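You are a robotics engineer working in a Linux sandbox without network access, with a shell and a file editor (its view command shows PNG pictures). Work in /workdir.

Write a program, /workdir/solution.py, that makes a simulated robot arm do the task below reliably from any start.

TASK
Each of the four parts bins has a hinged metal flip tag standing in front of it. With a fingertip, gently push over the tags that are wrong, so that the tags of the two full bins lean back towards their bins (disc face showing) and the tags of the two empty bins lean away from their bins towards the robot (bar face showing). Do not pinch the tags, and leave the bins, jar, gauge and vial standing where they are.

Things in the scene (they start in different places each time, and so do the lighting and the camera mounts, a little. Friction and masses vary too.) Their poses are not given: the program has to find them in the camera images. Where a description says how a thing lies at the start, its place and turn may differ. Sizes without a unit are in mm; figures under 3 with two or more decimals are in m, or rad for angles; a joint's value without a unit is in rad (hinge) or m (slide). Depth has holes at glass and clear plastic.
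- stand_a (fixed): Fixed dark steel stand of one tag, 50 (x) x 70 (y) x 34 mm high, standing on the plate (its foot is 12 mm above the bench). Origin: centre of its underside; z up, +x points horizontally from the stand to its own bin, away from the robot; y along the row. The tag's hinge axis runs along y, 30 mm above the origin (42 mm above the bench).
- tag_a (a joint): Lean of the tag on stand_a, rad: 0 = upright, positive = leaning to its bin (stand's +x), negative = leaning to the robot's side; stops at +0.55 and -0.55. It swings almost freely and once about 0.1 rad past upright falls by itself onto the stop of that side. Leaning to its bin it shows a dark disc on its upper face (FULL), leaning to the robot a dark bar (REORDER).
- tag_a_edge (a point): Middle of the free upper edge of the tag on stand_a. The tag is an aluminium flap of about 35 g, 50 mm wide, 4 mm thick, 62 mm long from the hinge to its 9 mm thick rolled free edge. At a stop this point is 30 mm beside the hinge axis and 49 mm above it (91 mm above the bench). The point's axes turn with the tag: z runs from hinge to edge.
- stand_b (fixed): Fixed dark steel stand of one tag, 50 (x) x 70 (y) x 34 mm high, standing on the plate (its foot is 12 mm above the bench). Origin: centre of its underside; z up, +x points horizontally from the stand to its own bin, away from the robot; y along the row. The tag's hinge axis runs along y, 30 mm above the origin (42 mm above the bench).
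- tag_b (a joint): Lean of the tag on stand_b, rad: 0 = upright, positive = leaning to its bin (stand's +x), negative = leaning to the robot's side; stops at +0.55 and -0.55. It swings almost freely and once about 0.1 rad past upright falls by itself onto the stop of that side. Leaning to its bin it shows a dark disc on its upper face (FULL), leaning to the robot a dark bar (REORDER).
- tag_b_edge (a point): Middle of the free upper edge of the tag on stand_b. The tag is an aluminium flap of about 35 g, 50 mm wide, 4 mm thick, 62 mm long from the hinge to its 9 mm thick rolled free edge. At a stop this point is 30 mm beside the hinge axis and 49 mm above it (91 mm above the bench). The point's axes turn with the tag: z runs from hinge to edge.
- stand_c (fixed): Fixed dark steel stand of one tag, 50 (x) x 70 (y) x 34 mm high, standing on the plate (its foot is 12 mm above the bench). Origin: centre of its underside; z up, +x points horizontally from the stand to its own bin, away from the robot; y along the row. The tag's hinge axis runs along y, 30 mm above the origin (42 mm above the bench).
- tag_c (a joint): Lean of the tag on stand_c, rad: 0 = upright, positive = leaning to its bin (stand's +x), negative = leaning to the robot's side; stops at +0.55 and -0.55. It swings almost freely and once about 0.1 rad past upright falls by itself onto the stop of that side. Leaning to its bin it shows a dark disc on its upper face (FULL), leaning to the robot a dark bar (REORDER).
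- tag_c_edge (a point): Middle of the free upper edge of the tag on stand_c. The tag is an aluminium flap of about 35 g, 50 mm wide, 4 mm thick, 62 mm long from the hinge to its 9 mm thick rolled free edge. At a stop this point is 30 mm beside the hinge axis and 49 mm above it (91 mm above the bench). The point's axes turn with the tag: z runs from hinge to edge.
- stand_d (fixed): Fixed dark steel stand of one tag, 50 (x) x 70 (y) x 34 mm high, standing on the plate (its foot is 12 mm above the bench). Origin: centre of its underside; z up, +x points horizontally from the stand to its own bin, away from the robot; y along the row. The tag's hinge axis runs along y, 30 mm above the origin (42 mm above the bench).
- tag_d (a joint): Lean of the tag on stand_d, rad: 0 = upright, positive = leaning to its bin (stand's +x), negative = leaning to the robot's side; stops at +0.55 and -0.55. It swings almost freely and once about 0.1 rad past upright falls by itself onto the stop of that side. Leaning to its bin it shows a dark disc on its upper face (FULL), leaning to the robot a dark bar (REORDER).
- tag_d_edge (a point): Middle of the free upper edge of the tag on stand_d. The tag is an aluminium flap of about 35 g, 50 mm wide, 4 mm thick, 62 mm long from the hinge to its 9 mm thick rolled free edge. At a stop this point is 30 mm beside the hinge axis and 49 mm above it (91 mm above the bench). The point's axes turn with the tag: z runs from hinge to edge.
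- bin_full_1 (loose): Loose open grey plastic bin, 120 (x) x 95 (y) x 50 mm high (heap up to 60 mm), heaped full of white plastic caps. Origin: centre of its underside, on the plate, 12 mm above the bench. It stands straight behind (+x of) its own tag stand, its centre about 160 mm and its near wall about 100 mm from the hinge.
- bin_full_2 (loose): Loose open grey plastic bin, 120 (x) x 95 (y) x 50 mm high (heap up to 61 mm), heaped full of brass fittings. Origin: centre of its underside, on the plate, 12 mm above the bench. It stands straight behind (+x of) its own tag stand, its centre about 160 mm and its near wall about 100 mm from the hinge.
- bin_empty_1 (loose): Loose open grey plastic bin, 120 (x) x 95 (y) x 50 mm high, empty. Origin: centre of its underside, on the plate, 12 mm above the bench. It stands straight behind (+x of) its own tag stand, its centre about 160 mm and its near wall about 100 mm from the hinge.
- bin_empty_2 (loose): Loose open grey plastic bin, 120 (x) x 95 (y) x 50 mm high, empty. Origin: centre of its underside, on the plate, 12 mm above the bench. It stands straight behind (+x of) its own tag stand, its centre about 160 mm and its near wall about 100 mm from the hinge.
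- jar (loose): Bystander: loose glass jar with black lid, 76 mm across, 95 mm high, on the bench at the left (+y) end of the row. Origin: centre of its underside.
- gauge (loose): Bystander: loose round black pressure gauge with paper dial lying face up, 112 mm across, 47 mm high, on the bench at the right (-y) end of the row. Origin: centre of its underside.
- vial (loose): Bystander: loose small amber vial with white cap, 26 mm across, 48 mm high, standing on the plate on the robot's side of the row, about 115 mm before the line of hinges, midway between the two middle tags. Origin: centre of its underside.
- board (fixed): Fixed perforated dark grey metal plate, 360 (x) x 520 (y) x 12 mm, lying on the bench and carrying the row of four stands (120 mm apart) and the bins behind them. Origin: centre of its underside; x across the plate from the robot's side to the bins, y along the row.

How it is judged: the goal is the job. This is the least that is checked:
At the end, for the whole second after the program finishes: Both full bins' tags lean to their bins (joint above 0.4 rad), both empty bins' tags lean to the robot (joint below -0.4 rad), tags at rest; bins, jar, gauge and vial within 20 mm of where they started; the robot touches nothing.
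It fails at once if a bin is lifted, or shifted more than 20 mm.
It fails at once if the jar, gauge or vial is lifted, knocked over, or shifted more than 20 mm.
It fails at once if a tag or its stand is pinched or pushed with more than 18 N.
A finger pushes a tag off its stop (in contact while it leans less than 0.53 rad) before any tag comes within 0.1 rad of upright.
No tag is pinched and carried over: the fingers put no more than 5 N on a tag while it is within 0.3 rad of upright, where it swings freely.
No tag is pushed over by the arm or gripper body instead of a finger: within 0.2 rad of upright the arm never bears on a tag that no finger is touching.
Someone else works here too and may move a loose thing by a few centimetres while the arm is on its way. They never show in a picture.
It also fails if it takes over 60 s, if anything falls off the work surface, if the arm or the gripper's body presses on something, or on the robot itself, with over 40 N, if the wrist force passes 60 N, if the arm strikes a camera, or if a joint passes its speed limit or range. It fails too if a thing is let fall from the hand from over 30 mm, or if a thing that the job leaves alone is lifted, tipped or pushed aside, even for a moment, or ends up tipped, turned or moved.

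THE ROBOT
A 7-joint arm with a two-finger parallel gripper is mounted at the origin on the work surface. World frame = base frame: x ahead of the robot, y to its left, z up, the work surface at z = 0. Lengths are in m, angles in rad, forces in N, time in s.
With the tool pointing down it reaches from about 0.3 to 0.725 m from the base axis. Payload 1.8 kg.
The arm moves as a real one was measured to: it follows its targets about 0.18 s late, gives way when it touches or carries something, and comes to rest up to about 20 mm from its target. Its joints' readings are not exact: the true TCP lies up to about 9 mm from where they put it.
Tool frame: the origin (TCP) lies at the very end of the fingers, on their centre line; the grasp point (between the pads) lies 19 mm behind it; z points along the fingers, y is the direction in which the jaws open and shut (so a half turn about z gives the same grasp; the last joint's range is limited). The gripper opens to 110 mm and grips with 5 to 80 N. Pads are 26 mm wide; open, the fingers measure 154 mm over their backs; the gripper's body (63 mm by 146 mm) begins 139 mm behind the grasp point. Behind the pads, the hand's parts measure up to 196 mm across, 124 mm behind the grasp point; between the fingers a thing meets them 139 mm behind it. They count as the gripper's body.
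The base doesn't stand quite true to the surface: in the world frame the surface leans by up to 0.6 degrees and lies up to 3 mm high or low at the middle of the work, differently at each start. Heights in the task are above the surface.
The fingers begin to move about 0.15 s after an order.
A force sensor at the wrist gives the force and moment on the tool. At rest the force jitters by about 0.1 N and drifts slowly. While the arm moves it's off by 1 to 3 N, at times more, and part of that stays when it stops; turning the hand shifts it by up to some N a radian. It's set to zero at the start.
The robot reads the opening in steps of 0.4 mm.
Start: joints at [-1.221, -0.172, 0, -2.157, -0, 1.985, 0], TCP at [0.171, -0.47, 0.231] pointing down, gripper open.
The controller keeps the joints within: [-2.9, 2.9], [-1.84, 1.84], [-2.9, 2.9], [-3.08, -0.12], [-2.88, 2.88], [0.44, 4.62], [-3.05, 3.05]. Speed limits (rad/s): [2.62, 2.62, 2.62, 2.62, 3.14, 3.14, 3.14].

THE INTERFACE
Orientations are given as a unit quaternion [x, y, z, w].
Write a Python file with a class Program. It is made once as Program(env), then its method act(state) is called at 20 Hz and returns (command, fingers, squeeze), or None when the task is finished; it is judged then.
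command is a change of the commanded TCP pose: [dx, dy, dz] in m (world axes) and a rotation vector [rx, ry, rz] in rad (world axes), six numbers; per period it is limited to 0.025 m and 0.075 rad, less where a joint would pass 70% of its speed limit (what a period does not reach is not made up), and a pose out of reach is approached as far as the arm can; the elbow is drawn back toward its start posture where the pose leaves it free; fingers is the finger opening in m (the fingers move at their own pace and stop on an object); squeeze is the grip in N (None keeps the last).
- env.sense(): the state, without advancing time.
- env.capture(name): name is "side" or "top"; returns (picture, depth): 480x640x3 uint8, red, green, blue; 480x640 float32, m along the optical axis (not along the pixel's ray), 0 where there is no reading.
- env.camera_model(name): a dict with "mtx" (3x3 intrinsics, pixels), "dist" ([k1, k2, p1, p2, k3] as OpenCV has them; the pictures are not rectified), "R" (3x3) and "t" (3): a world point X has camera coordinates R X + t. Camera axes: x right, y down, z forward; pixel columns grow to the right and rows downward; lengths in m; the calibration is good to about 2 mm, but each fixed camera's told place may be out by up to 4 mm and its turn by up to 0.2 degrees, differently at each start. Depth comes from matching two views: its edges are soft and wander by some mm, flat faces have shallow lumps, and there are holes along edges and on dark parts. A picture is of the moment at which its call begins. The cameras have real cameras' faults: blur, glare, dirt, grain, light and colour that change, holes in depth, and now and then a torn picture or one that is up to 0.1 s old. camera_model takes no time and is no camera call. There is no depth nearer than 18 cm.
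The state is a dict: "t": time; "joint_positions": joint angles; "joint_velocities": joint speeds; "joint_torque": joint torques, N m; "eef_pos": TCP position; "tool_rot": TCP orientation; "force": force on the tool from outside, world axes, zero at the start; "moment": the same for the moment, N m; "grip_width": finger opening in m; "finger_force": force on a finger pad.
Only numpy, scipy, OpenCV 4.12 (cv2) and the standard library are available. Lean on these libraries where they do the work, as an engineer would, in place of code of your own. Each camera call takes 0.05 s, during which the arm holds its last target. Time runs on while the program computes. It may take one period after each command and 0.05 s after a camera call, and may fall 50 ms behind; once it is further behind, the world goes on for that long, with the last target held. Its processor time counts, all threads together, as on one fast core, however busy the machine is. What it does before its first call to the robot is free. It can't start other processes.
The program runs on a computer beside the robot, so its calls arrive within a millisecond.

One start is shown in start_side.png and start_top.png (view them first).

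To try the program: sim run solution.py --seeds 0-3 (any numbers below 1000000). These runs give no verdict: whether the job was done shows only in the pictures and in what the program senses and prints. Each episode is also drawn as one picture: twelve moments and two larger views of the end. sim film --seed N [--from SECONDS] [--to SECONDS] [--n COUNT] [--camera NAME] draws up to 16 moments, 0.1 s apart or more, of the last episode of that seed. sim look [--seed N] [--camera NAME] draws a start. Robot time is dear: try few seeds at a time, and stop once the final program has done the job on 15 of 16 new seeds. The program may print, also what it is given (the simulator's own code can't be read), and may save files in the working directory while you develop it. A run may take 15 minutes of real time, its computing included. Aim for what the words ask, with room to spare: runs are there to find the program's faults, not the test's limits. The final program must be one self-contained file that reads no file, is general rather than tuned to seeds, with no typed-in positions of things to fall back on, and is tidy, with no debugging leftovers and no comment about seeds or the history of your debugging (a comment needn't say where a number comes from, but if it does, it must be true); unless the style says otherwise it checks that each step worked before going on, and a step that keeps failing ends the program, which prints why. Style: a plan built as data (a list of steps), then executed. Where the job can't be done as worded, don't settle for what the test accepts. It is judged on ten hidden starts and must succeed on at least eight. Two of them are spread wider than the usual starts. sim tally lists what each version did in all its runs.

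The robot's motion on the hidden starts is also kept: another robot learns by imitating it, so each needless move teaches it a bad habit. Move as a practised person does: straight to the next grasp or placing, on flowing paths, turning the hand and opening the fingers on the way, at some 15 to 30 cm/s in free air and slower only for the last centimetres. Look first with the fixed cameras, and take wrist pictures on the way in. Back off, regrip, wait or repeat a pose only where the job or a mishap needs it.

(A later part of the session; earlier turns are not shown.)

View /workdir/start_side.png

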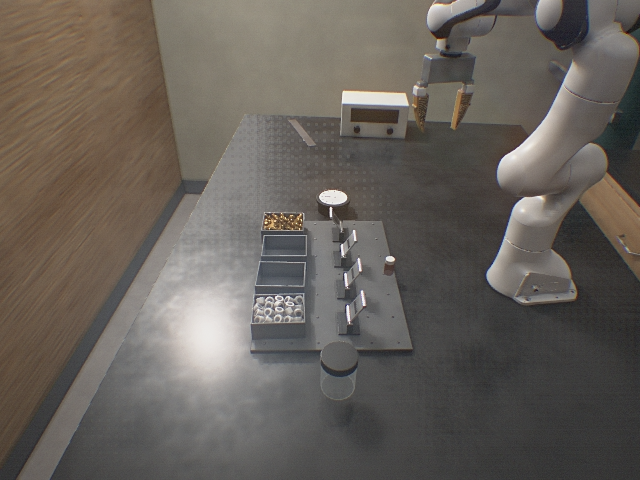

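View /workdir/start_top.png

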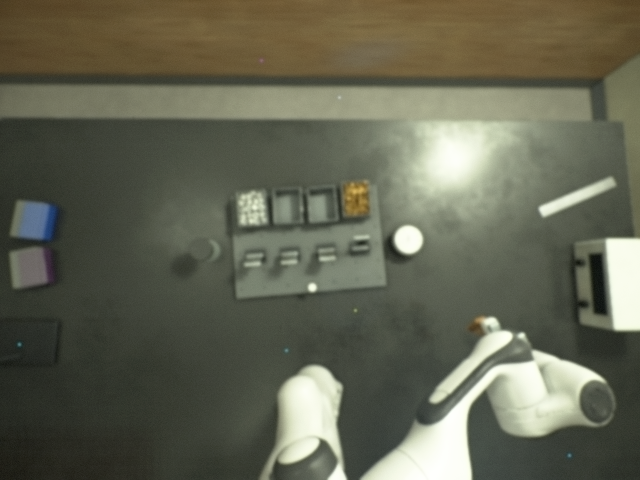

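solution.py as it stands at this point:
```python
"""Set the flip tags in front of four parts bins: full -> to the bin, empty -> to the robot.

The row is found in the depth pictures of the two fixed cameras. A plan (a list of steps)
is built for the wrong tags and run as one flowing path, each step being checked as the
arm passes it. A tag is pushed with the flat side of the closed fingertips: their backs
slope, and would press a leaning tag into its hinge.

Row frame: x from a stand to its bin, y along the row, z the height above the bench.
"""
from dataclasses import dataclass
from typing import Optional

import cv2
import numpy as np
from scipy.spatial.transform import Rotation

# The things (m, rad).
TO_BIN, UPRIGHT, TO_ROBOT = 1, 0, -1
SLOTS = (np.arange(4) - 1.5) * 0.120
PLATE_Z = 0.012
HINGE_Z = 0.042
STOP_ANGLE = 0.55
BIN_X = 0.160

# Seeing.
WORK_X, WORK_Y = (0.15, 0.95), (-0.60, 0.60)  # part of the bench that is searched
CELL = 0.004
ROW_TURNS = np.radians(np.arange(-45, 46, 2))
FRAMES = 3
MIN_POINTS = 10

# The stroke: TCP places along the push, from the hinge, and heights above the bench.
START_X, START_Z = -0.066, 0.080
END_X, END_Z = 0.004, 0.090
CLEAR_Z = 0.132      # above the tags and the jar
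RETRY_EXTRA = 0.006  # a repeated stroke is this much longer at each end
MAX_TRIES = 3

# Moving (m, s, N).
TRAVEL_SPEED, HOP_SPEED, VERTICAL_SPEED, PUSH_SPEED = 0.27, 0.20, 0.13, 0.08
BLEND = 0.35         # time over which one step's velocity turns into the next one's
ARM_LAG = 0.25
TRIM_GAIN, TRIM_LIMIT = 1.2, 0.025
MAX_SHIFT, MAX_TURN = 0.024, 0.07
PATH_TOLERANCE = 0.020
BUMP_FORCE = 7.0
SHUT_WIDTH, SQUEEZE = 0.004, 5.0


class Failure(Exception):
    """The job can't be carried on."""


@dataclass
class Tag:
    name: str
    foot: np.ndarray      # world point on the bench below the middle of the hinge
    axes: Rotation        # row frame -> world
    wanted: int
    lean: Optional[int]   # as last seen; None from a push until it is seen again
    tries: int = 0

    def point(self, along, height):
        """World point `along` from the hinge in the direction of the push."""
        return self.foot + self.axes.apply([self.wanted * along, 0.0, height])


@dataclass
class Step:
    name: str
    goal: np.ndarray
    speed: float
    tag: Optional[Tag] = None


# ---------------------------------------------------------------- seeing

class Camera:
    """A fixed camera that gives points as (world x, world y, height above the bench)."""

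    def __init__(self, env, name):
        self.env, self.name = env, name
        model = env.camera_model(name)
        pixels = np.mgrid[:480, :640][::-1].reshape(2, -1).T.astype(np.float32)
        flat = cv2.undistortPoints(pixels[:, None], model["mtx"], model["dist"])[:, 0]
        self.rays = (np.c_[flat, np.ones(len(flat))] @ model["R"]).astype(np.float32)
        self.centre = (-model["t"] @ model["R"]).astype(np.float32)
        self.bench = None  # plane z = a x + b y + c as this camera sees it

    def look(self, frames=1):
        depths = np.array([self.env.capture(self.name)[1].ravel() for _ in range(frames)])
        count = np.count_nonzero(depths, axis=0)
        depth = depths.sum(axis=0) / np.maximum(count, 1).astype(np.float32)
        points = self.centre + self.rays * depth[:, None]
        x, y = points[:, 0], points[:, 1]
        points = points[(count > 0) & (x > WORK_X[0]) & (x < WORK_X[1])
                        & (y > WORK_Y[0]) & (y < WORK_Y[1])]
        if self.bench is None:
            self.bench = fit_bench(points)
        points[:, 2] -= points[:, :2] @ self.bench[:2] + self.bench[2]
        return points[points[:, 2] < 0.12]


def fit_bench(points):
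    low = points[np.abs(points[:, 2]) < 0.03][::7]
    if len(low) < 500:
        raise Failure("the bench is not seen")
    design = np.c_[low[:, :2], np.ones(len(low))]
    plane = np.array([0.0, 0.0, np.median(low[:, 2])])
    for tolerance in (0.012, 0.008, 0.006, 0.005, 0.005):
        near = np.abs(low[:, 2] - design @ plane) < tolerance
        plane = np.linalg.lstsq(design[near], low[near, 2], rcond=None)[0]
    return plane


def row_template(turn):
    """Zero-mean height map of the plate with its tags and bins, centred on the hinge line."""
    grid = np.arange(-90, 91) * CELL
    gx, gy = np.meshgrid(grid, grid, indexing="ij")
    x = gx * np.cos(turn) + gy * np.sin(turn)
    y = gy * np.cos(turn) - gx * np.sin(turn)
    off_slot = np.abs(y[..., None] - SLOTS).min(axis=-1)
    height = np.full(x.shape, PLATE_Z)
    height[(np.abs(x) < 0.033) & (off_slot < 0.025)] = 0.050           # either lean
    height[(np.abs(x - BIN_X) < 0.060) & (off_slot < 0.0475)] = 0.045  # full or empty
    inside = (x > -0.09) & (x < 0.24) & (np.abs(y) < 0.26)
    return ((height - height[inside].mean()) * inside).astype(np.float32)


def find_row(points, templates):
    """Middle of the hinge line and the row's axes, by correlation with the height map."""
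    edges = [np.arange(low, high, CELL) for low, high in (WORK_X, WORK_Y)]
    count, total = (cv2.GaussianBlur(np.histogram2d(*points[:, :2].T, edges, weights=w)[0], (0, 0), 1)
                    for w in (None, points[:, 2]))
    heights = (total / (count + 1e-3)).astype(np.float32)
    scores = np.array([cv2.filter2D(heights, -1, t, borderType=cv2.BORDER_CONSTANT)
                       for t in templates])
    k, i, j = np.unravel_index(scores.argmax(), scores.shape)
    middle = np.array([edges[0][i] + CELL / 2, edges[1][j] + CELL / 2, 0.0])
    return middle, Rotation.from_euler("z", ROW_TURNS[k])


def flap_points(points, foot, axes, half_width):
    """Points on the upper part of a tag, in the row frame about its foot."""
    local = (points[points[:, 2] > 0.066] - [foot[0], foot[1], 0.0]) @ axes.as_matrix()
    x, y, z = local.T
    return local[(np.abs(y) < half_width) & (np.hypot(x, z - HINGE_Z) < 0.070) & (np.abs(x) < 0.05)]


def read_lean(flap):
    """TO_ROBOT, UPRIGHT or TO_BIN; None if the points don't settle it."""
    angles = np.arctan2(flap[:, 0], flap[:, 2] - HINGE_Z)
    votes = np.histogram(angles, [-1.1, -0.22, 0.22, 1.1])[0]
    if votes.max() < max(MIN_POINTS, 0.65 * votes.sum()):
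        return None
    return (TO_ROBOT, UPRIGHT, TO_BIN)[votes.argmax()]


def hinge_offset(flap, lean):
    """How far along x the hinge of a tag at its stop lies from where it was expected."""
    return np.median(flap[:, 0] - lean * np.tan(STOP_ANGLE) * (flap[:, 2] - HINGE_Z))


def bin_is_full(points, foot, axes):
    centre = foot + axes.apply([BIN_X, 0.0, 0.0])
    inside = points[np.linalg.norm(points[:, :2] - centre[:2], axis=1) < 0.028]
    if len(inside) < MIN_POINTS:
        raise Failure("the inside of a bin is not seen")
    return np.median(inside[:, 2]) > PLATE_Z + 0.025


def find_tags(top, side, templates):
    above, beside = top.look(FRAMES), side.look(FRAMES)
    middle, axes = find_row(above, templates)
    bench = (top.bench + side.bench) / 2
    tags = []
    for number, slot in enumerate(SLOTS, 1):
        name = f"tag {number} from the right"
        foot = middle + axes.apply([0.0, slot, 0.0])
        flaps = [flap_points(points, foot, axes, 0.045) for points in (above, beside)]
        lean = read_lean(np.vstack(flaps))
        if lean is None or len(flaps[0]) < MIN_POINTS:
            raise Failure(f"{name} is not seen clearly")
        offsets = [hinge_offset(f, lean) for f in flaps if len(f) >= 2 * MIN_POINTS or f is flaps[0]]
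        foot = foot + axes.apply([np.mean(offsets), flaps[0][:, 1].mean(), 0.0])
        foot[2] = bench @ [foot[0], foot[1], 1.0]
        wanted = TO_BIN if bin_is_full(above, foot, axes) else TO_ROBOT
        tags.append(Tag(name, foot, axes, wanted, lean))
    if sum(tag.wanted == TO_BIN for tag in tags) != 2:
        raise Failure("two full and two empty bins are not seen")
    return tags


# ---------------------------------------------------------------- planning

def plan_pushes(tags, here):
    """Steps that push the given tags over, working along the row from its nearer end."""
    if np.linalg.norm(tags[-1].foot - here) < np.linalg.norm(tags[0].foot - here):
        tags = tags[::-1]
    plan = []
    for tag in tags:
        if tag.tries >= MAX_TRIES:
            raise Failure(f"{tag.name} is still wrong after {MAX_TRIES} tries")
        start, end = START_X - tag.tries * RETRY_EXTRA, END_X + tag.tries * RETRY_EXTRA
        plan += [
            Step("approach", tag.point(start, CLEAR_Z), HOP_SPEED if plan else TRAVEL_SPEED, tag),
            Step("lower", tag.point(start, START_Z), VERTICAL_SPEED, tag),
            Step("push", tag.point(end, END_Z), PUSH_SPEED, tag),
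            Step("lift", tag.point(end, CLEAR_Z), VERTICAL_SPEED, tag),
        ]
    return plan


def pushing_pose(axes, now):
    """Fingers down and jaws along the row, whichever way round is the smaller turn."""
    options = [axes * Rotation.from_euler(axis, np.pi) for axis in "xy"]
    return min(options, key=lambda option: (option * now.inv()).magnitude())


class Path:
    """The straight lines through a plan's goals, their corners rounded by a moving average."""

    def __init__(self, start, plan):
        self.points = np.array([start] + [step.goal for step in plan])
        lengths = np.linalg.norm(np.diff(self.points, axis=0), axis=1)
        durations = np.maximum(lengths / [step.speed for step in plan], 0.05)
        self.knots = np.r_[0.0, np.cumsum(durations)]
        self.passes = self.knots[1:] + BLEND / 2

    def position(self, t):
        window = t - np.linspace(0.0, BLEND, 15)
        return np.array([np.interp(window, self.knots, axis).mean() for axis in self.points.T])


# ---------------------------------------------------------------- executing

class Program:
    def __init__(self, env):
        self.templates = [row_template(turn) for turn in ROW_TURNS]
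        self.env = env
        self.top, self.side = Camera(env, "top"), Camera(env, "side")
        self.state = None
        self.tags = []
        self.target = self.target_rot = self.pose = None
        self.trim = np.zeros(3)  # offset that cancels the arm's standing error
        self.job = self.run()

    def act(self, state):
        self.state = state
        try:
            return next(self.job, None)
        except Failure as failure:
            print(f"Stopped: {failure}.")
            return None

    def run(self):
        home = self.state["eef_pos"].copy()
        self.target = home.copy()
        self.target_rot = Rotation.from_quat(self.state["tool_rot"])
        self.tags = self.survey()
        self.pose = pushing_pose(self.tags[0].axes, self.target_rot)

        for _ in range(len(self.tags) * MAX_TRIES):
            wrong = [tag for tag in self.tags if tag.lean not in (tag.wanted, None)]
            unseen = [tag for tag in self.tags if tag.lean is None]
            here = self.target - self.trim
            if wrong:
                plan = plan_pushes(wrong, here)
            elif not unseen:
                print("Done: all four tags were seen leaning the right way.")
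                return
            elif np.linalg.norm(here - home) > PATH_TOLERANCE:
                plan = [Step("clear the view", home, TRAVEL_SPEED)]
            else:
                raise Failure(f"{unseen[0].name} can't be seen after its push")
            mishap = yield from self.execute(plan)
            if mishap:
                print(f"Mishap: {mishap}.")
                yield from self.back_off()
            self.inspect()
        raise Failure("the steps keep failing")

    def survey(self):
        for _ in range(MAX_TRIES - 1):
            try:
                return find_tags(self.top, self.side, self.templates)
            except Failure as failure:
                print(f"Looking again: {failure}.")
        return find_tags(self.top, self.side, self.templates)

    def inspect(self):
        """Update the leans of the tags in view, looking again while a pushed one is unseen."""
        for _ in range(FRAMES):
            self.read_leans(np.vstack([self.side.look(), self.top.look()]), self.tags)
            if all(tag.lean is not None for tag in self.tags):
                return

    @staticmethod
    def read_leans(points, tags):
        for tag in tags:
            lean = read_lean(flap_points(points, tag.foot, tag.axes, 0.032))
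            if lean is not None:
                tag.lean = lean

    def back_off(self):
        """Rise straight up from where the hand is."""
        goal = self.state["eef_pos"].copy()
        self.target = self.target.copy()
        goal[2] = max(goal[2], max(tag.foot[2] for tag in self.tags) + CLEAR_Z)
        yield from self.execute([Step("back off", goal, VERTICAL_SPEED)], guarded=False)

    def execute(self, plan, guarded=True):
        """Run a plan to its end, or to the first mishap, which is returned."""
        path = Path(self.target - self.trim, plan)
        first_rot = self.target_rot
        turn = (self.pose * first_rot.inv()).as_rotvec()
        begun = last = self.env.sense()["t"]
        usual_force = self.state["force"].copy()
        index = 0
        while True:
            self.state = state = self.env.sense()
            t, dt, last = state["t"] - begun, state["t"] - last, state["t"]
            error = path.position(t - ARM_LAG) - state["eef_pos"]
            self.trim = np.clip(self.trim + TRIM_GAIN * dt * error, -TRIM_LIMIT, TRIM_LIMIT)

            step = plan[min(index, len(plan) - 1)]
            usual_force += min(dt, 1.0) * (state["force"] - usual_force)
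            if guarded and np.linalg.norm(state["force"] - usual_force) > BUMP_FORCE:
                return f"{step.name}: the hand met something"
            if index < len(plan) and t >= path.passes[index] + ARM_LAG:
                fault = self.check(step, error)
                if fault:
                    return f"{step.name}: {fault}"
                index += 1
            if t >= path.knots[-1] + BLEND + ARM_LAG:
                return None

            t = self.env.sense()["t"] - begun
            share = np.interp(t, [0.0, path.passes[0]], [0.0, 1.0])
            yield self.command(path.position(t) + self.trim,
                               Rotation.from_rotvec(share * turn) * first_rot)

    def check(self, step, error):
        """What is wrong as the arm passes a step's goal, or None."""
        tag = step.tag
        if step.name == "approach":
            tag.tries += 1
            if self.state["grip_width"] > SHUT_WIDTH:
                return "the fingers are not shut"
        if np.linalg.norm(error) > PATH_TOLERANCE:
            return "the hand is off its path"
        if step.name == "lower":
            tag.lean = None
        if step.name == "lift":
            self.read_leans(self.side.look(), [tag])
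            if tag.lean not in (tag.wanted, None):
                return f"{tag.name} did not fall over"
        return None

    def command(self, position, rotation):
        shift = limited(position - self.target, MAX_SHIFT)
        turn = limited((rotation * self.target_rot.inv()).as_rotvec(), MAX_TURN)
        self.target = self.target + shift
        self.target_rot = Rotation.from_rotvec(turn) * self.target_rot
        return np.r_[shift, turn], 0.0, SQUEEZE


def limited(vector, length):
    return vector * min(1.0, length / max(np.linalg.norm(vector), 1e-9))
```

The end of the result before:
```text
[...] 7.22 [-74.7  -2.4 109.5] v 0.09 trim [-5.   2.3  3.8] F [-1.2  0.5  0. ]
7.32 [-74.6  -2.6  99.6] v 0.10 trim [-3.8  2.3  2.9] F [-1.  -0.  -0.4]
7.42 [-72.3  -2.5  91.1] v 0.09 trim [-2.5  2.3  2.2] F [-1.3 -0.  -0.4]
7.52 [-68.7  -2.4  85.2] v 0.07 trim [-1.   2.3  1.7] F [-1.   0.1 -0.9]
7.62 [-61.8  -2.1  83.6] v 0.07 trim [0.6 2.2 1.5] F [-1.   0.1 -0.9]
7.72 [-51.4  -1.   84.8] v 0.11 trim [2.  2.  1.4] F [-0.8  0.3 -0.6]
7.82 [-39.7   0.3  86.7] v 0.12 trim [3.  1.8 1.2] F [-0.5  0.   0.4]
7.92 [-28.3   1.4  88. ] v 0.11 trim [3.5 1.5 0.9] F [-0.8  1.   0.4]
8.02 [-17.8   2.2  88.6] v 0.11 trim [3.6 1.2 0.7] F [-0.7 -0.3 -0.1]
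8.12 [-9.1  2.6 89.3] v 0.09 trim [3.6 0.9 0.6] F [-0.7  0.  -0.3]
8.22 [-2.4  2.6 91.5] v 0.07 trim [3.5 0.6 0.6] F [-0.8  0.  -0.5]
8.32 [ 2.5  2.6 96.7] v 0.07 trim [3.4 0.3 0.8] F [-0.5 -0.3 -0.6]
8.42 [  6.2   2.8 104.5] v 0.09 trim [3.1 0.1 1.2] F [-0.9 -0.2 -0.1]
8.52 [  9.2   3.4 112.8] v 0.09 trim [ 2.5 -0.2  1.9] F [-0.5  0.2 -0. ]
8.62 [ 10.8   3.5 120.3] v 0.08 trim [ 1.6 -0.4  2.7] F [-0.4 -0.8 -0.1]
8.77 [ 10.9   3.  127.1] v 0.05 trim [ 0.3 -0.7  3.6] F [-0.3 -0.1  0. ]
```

```bash
cd /workdir; cat > v8.py <<'E'
import pickle,glob,sys,numpy as np
from scipy.ndimage import gaussian_filter1d as g
np.set_printoptions(precision=3,suppress=True,linewidth=200)
D=[]
for f in sorted(glob.glob('data/r*.pkl'))+sorted(glob.glob('data/p*.pkl'))[:1]:
    d=pickle.load(open(f,'rb'));L=d['log'][1:]
    t=np.array([l[0]['t'] for l in L]);P=np.array([l[0]['eef_pos'] for l in L]);C=np.array([l[1] for l in L])
    T=np.arange(t[0],t[-1],.05);I=lambda A,dl:np.array([np.interp(T-dl,t,a) for a in A.T]).T
    p=I(P,0);c=I(C,.25);v=np.gradient(g(c,1,axis=0),.05,axis=0);a=np.gradient(v,.05,axis=0)
    r=p*[1,1,0];r/=np.linalg.norm(r,axis=1)[:,None];B=np.stack([r,np.cross([0,0,1],r),r*0+[0,0,1]],1)
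    f=lambda x:np.einsum('nij,nj->ni',B,x)
    k=p[:,2]<.172
    D.append(np.c_[f(p-c),f(v),f(a)][k])
D=np.vstack(D);e,v,a=D[:,:3]*1000,D[:,3:6],D[:,6:]
print('raw',e.mean(0),e.std(0))
for n,A in(('v',v),('v,a',np.c_[v,a]),('tanh',np.tanh(v/.04)),('v,tanh',np.c_[v,np.tanh(v/.04)]),('all',np.c_[v,np.tanh(v/.04),a])):
    A=np.c_[A,np.ones(len(A))];w=np.linalg.lstsq(A,e,rcond=None)[0];print(n,(e-A@w).std(0),abs(e-A@w).max(0));print(w.T)
E
python3 v8.py
```

```text
raw [-2.567  0.857 -1.691] [4.964 2.758 2.989]
v [2.63  2.727 1.705] [ 6.44  15.092  5.67 ]
[[-67.295  24.906  37.531  -1.868]
 [  6.484  -3.605  -0.363   0.884]
 [ 32.539  -4.528 -31.083  -2.56 ]]
v,a [2.444 2.664 1.424] [ 6.855 13.453  3.7  ]
[[-64.854  22.066  34.832   2.513   0.872  -4.228  -1.642]
 [  6.405  -4.601  -2.143  -3.903   0.874  -0.842   0.851]
 [ 31.122  -1.696 -30.265  -1.349   0.088   4.318  -2.766]]
tanh [2.664 2.693 1.758] [ 7.187 14.777  6.029]
[[-4.685  4.684  3.556 -2.253]
 [ 0.929 -0.477  0.1    0.706]
 [ 2.502 -1.04  -2.596 -2.383]]
v,tanh [2.32  2.555 1.677] [ 5.757 14.345  5.534]
[[-55.757  19.994 -27.83   -0.665   2.003   6.061  -2.398]
 [-52.959  -5.516   8.002   5.14    0.684  -0.539   0.687]
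 [ 21.859  -0.22  -28.631   0.847  -0.951  -0.229  -2.489]]
all [2.195 2.469 1.416] [ 5.527 12.411  3.749]
[[-57.683  20.732 -26.744  -0.389   1.455   5.872   3.884   0.071  -2.805  -2.157]
 [-56.771  -3.759  13.728   5.403  -0.174  -1.298  -4.206   1.049  -1.659   0.798]
 [ 27.717  -3.32  -34.309   0.335   0.494   0.416  -1.182   0.05    4.561  -2.854]]
```

```bash
cd /workdir; python3 - <<'E'
s=open('solution.py').read()
s=s.replace("""TRIM_GAIN, TRIM_LIMIT = 1.2, 0.025
""","""EXTRA_LAG = np.array([[0.065, -0.035],   # further lag, and its coupling, between
                      [-0.032, 0.030]])  # outward and upward motion
TRIM_GAIN, TRIM_LIMIT = 0.9, 0.025
""")
s=s.replace("""for axis in self.points.T])
""","""for axis in self.points.T])

    def aim(self, t):
        \"\"\"The target that makes the arm run along the path, ARM_LAG later.\"\"\"
        position = self.position(t)
        velocity = (self.position(t) - self.position(t - 0.05)) / 0.05
        plane = np.array([np.r_[position[:2], 0.0] / np.linalg.norm(position[:2]), [0.0, 0.0, 1.0]])
        return position + plane.T @ EXTRA_LAG @ plane @ velocity
""")
s=s.replace("(self.position(t) - self.position(t - 0.05)) / 0.05","(self.position(t + 0.025) - self.position(t - 0.025)) / 0.05")
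s=s.replace("self.command(path.position(t) + self.trim","self.command(path.aim(t) + self.trim")
open('solution.py','w').write(s)
E
cat > tail_touch.py <<'E'

class Program(Program):
    def creep(s,d):
        F=[]
        for _ in range(4):
            yield s.command(s.target,s.pose);F.append(s.state['force'])
        f0=np.mean(F,0);H=[]
        for _ in range(110):
            yield s.command(s.target+d*.0008,s.pose)
            H.append(s.state['eef_pos'])
            if -(s.state['force']-f0)@d>2.0: break
        s.hit=s.state['eef_pos'].copy();s.ff=s.state['force']-f0
    def run(s):
        s.target=s.state['eef_pos'].copy();s.target_rot=Rotation.from_quat(s.state['tool_rot'])
        s.tags=T=s.survey();s.pose=pushing_pose(T[0].axes,s.target_rot)
        go=lambda t,*W:s.execute([Step('x',t.foot+t.axes.apply([x,0,z]),.2 if i==0 else .1) for i,(x,z) in enumerate(W)],guarded=False)
        loc=lambda t:np.round(t.axes.inv().apply(s.hit-t.foot)*1000,1)
        t=T[0];yield from go(t,(-.08,.14),(-.08,.035))
        yield from s.creep(np.array([0,0,-1.]));print('plate',loc(t),s.ff.round(1));yield from go(t,(-.08,.14))
        for l in(-1,1):
            t=[t for t in T if t.lean==l][0]
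            yield from go(t,(-l*.008,.14),(-l*.008,.085))
            yield from s.creep(t.axes.apply([l,0,0.]));print('lean',l,loc(t),s.ff.round(1));yield from go(t,(0,.14))
E
cat solution.py tail_touch.py > touch.py; sim run touch.py --seeds 0-5 | grep -v drawn
```

```text
seed 0: ran (18.54 s, 0.24 s of it while the program computed)
  peaks (forces smoothed over 0.04 s; joint_speed as a share of its limit): {'wrist_N': 5.53, 'joint_speed': 0.22}
  printed:
    plate [-81.7   2.9  14.9] [-0.6  0.4  2.6]
    lean -1 [-14.9   0.9  84.6] [ 2.  -0.4  0. ]
    lean 1 [16.9  1.2 86.1] [-2.2  0.1  1.2]
seed 1: ran (17.88 s, 0.23 s of it while the program computed)
  peaks (forces smoothed over 0.04 s; joint_speed as a share of its limit): {'wrist_N': 5.48, 'joint_speed': 0.18}
  printed:
    plate [-81.5   1.1  16.8] [-0.8 -0.1  3.7]
    lean -1 [-6.2 -0.6 83.7] [ 2.   0.5 -0.2]
    lean 1 [13.1  2.5 86.9] [-2.6 -0.4  0.8]
seed 2: ran (16.92 s, 0.23 s of it while the program computed)
  peaks (forces smoothed over 0.04 s; joint_speed as a share of its limit): {'wrist_N': 5.94, 'joint_speed': 0.21}
  printed:
    plate [-81.4   2.8  19.2] [-1.2  1.1  5.3]
    lean -1 [-13.    1.1  84.6] [ 2.1 -0.4 -0.3]
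    lean 1 [ 5.8  2.2 86.8] [-2.   0.6  1.6]
seed 3: ran (18.19 s, 0.24 s of it while the program computed)
  peaks (forces smoothed over 0.04 s; joint_speed as a share of its limit): {'wrist_N': 5.6, 'joint_speed': 0.19}
  printed:
    plate [-80.5   3.5  13.9] [-0.9  1.3  5.2]
    lean -1 [-10.   -0.1  84.6] [2.2 0.4 0.1]
    lean 1 [13.9  3.9 85.9] [-2.1 -0.   2. ]
seed 4: ran (17.92 s, 0.23 s of it while the program computed)
  peaks (forces smoothed over 0.04 s; joint_speed as a share of its limit): {'wrist_N': 5.93, 'joint_speed': 0.22}
  printed:
    plate [-81.9   1.   18.3] [-1.6  0.4  5.8]
    lean -1 [-4.   0.8 85.4] [ 2.2 -0.3  0. ]
    lean 1 [16.8 -1.  86.3] [-2.6 -0.1  1.5]
seed 5: ran (19.35 s, 0.2 s of it while the program computed)
  peaks (forces smoothed over 0.04 s; joint_speed as a share of its limit): {'wrist_N': 6.15, 'joint_speed': 0.22}
  printed:
    plate [-82.    1.3  14.6] [-1.5  0.4  5.5]
    lean -1 [-6.2  0.6 85.1] [ 2.  -0.1 -0.1]
    lean 1 [18.5 -6.4 86.7] [-2.4 -0.1  1. ]
6 run
```

```bash
cd /workdir; python3 - <<'E'
s=open('solution.py').read()
s=s.replace("""        lean = read_lean(np.vstack(flaps))
        if lean is None or len(flaps[0]) < MIN_POINTS:
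            raise Failure(f"{name} is not seen clearly")
        offsets = [hinge_offset(f, lean) for f in flaps if len(f) >= 2 * MIN_POINTS or f is flaps[0]]
        foot = foot + axes.apply([np.mean(offsets), flaps[0][:, 1].mean(), 0.0])
""","""        if len(flaps[0]) < MIN_POINTS:
            raise Failure(f"{name} is not seen")
        lean = TO_BIN if np.median(flaps[0][:, 0]) > 0 else TO_ROBOT  # it starts on a stop
        offset = np.mean([hinge_offset(flap, lean) for flap in flaps if len(flap) >= MIN_POINTS])
        if abs(offset) > MAX_OFF_ROW:
            raise Failure(f"{name} does not fit the row")
        foot = foot + axes.apply([offset, flaps[0][:, 1].mean(), 0.0])
""")
s=s.replace("MIN_POINTS = 10\n","MIN_POINTS = 10\nMAX_OFF_ROW = 0.020\n")
s=s.replace("        self.target = self.target.copy()\n","")
s=s.replace("if index < len(plan) and t >=","if guarded and index < len(plan) and t >=")
open('solution.py','w').write(s)
E
cat > v9.py <<'E'
import pickle,glob,sys,numpy as np
np.set_printoptions(precision=1,suppress=True,linewidth=200)
for f in sorted(glob.glob('data/r*.pkl'))[-int(sys.argv[1]):]:
  d=pickle.load(open(f,'rb'));P=np.array([l[0]['eef_pos'] for l in d['log']]);F=np.array([l[0]['force'] for l in d['log']])
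  for t in d['tags']:
    if not t[3]: continue
    L=(P-t[0])@t[1]*[t[2],1,1]*1000;k=np.where((abs(L[:,1])<30)&(L[:,2]<112)&(abs(L[:,0])<100))[0];L=L[k];i=L[:,2].argmin()
    dn=L[:i+1][::-1];up=L[i:]
    print(t[2],'x down@102 %.0f zmin %.0f z@-45 %.0f  x up@92,100: %.0f %.0f  ymax %.0f  Fx range %.1f'%(np.interp(102,dn[:,2],dn[:,0]),L[i,2],np.interp(-45,up[:,0],up[:,2]),*np.interp([92,100],up[:,2],up[:,0]),abs(up[up[:,2]<100,1]).max(),np.ptp(F[k]@t[1][:,0])))
E
cat solution.py tail_log.py > dev.py; sim run dev.py --seeds 20-27 | grep -v drawn; python3 v9.py 8
```

```text
seed 20: ran (6.7 s, 0.2 s of it while the program computed)
  peaks (forces smoothed over 0.04 s; joint_speed as a share of its limit): {'wrist_N': 1.59, 'joint_speed': 0.23}
  printed:
    [(-1, -1, [0.464, -0.186, 0.001]), (-1, -1, [0.466, -0.061, 0.0]), (1, 1, [0.463, 0.058, -0.001]), (-1, 1, [0.467, 0.174, -0.002])] 0.02 0.5
    5.10 ['4'] [[0, 5, 152]]
    5.30 ['1', '2', '3', '4'] [[86, 0, 0], [73, 0, 0], [0, 2, 100], [0, 0, 144]]
    Done: all four tags were seen leaning the right way.
seed 21: ran (9.86 s, 0.21 s of it while the program computed)
  peaks (forces smoothed over 0.04 s; joint_speed as a share of its limit): {'wrist_N': 1.54, 'joint_speed': 0.18}
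  printed:
    [(-1, 1, [0.417, -0.239, 0.002]), (-1, 1, [0.446, -0.125, 0.001]), (1, -1, [0.468, -0.01, 0.001]), (-1, -1, [0.487, 0.106, 0.0])] -0.23 0.5083
    3.76 ['1'] [[0, 3, 32]]
    6.01 ['2'] [[0, 0, 32]]
    8.31 ['3'] [[19, 0, 0]]
    8.46 ['1', '2', '3', '4'] [[0, 3, 112], [0, 12, 93], [16, 0, 0], [123, 0, 0]]
    Done: all four tags were seen leaning the right way.
seed 22: ran (6.21 s, 0.21 s of it while the program computed)
  peaks (forces smoothed over 0.04 s; joint_speed as a share of its limit): {'wrist_N': 1.58, 'joint_speed': 0.18}
  printed:
    [(1, 1, [0.552, -0.228, 0.0]), (-1, -1, [0.536, -0.115, 0.0]), (-1, 1, [0.532, 0.006, 0.0]), (-1, -1, [0.525, 0.125, 0.0])] 0.09 0.5083
    4.66 ['3'] [[0, 3, 76]]
    4.81 ['1', '2', '3', '4'] [[0, 2, 102], [125, 0, 0], [0, 0, 87], [80, 0, 0]]
    Done: all four tags were seen leaning the right way.
seed 23: ran (6.55 s, 0.2 s of it while the program computed)
  peaks (forces smoothed over 0.04 s; joint_speed as a share of its limit): {'wrist_N': 1.64, 'joint_speed': 0.21}
  printed:
    [(-1, -1, [0.435, -0.237, 0.004]), (-1, -1, [0.459, -0.123, 0.004]), (1, 1, [0.475, -0.007, 0.003]), (-1, 1, [0.505, 0.113, 0.003])] -0.19 0.5
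    5.00 ['4'] [[0, 2, 118]]
    5.15 ['1', '2', '3', '4'] [[98, 0, 0], [106, 0, 0], [0, 3, 119], [0, 4, 115]]
    Done: all four tags were seen leaning the right way.
seed 24: ran (10.8 s, 0.2 s of it while the program computed)
  peaks (forces smoothed over 0.04 s; joint_speed as a share of its limit): {'wrist_N': 1.61, 'joint_speed': 0.17}
  printed:
    [(-1, 1, [0.479, -0.149, 0.001]), (1, -1, [0.481, -0.029, 0.002]), (-1, -1, [0.485, 0.088, 0.003]), (-1, 1, [0.474, 0.211, 0.004])] 0.02 0.5
    4.10 ['1'] [[0, 0, 41]]
    6.35 ['2'] [[38, 5, 0]]
    9.20 ['4'] [[0, 2, 118]]
    9.40 ['1', '2', '3', '4'] [[0, 0, 97], [58, 0, 0], [105, 0, 0], [0, 1, 123]]
    Done: all four tags were seen leaning the right way.
seed 25: ran (11.1 s, 0.2 s of it while the program computed)
  peaks (forces smoothed over 0.04 s; joint_speed as a share of its limit): {'wrist_N': 1.59, 'joint_speed': 0.16}
  printed:
    [(1, -1, [0.47, -0.154, -0.001]), (-1, 1, [0.478, -0.031, -0.001]), (-1, -1, [0.491, 0.09, -0.002]), (-1, 1, [0.501, 0.214, -0.002])] -0.05 0.5
    4.35 ['1'] [[38, 1, 0]]
    6.65 ['2'] [[0, 3, 73]]
    9.55 ['4'] [[0, 5, 137]]
    9.70 ['1', '2', '3', '4'] [[105, 0, 0], [0, 3, 78], [125, 0, 0], [5, 4, 138]]
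    Done: all four tags were seen leaning the right way.
seed 26: ran (10.47 s, 0.23 s of it while the program computed)
  peaks (forces smoothed over 0.04 s; joint_speed as a share of its limit): {'wrist_N': 1.59, 'joint_speed': 0.17}
  printed:
    [(-1, -1, [0.512, -0.217, -0.003]), (-1, 1, [0.501, -0.101, -0.003]), (-1, 1, [0.49, 0.022, -0.004]), (1, -1, [0.471, 0.145, -0.004])] 0.09 0.525
    4.28 ['2'] [[1, 5, 47]]
    6.58 ['3'] [[0, 4, 50]]
    8.88 ['4'] [[108, 0, 0]]
    9.07 ['1', '2', '3', '4'] [[83, 0, 0], [0, 5, 106], [1, 1, 158], [118, 0, 0]]
    Done: all four tags were seen leaning the right way.
seed 27: ran (10.47 s, 0.22 s of it while the program computed)
  peaks (forces smoothed over 0.04 s; joint_speed as a share of its limit): {'wrist_N': 1.59, 'joint_speed': 0.21}
  printed:
    [(-1, -1, [0.444, -0.177, -0.001]), (-1, 1, [0.446, -0.056, -0.001]), (1, -1, [0.462, 0.068, -0.0]), (-1, 1, [0.475, 0.179, 0.0])] -0.12 0.5167
    4.37 ['2'] [[0, 7, 79]]
    6.67 ['3'] [[74, 4, 0]]
    8.92 ['4'] [[0, 10, 144]]
    9.07 ['1', '2', '3', '4'] [[87, 0, 0], [0, 3, 75], [158, 6, 0], [0, 0, 114]]
    Done: all four tags were seen leaning the right way.
8 run
1 x down@102 -67 zmin 81 z@-45 83  x up@92,100: -3 1  ymax 1  Fx range 1.4
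1 x down@102 -68 zmin 81 z@-45 84  x up@92,100: -3 1  ymax 3  Fx range 1.5
1 x down@102 -68 zmin 82 z@-45 83  x up@92,100: -3 1  ymax 4  Fx range 1.5
1 x down@102 -67 zmin 81 z@-45 83  x up@92,100: -2 2  ymax 3  Fx range 2.0
1 x down@102 -66 zmin 81 z@-45 83  x up@92,100: -2 2  ymax 3  Fx range 1.8
-1 x down@102 -60 zmin 81 z@-45 81  x up@92,100: -5 -2  ymax 5  Fx range 1.8
1 x down@102 -66 zmin 80 z@-45 83  x up@92,100: -2 1  ymax 3  Fx range 1.3
-1 x down@102 -61 zmin 81 z@-45 81  x up@92,100: -4 -1  ymax 5  Fx range 2.0
1 x down@102 -70 zmin 81 z@-45 84  x up@92,100: -4 -0  ymax 2  Fx range 1.6
-1 x down@102 -63 zmin 81 z@-45 81  x up@92,100: -4 -0  ymax 5  Fx range 1.7
1 x down@102 -66 zmin 81 z@-45 83  x up@92,100: -2 1  ymax 3  Fx range 1.4
1 x down@102 -71 zmin 81 z@-45 84  x up@92,100: -5 0  ymax 3  Fx range 1.7
1 x down@102 -66 zmin 81 z@-45 83  x up@92,100: -2 2  ymax 2  Fx range 1.8
1 x down@102 -66 zmin 81 z@-45 83  x up@92,100: -2 1  ymax 2  Fx range 1.7
-1 x down@102 -60 zmin 81 z@-45 81  x up@92,100: -5 -2  ymax 5  Fx range 1.7
1 x down@102 -65 zmin 80 z@-45 82  x up@92,100: -2 2  ymax 2  Fx range 1.3
-1 x down@102 -60 zmin 81 z@-45 81  x up@92,100: -5 -2  ymax 5  Fx range 1.4
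1 x down@102 -68 zmin 81 z@-45 84  x up@92,100: -4 0  ymax 2  Fx range 1.7
```

```bash
cd /workdir; sed -i 's/END_X, END_Z = 0.004/END_X, END_Z = 0.006/' solution.py
(cat solution.py tail_log.py; echo "END_X=-0.016") > f1.py
(cat solution.py tail_log.py; echo "END_X=0.028") > f2.py
(cat solution.py tail_log.py; cat <<'E'
class Program(Program):
    def read_leans(s,p,t):
        if s.state['eef_pos'][2]>.2: super().read_leans(p,t)
E
) > f3.py
sim run f1.py --seeds 21 | grep -v drawn; sim run f2.py --seeds 22| grep -v drawn; sim run f3.py --seeds 23| grep -v drawn
```

```text
seed 21: ran (24.67 s, 0.23 s of it while the program computed)
  peaks (forces smoothed over 0.04 s; joint_speed as a share of its limit): {'wrist_N': 1.85, 'joint_speed': 0.2}
  printed:
    [(-1, 1, [0.418, -0.24, 0.002]), (-1, 1, [0.447, -0.126, 0.002]), (1, -1, [0.468, -0.011, 0.001]), (-1, -1, [0.487, 0.106, 0.001])] -0.23 0.525
    3.52 ['1'] [[0, 4, 0]]
    5.53 ['2'] [[0, 22, 0]]
    Mishap: lift: tag 2 from the right did not fall over.
    6.47 ['1', '2', '3', '4'] [[0, 20, 0], [0, 16, 0], [0, 6, 189], [115, 0, 0]]
    8.82 ['3'] [[0, 18, 0]]
    Mishap: lift: tag 3 from the right did not fall over.
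    9.78 ['1', '2', '3', '4'] [[0, 16, 0], [1, 50, 0], [2, 22, 0], [76, 0, 0]]
    12.07 ['3'] [[3, 0, 0]]
    14.28 ['2'] [[0, 20, 3]]
    Mishap: lift: tag 2 from the right did not fall over.
    15.22 ['1', '2', '3', '4'] [[1, 0, 0], [0, 7, 0], [78, 0, 0], [129, 0, 0]]
    17.68 ['2'] [[0, 1, 29]]
    19.88 ['1'] [[0, 11, 0]]
    Mishap: lift: tag 1 from the right did not fall over.
    20.62 ['1', '2', '3', '4'] [[0, 16, 0], [0, 0, 128], [116, 1, 0], [121, 0, 0]]
    23.07 ['1'] [[0, 4, 27]]
    23.27 ['1', '2', '3', '4'] [[0, 0, 26], [0, 0, 117], [112, 4, 0], [111, 0, 0]]
    Done: all four tags were seen leaning the right way.
1 run
seed 22: ran (6.52 s, 0.23 s of it while the program computed)
  peaks (forces smoothed over 0.04 s; joint_speed as a share of its limit): {'wrist_N': 1.68, 'joint_speed': 0.18}
  printed:
    [(1, 1, [0.55, -0.227, 0.0]), (-1, -1, [0.535, -0.116, 0.0]), (-1, 1, [0.532, 0.006, 0.0]), (-1, -1, [0.523, 0.125, 0.0])] 0.09 0.525
    4.97 ['3'] [[0, 0, 43]]
    5.12 ['1', '2', '3', '4'] [[0, 0, 104], [114, 3, 1], [0, 0, 87], [112, 0, 0]]
    Done: all four tags were seen leaning the right way.
1 run
seed 23: ran (10.05 s, 0.2 s of it while the program computed)
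  peaks (forces smoothed over 0.04 s; joint_speed as a share of its limit): {'wrist_N': 1.63, 'joint_speed': 0.21}
  printed:
    [(-1, -1, [0.435, -0.237, 0.004]), (-1, -1, [0.458, -0.122, 0.004]), (1, 1, [0.476, -0.005, 0.003]), (-1, 1, [0.505, 0.115, 0.003])] -0.19 0.5
    8.65 ['1', '2', '3', '4'] [[90, 0, 0], [77, 0, 0], [0, 0, 171], [0, 0, 210]]
    Done: all four tags were seen leaning the right way.
1 run
```

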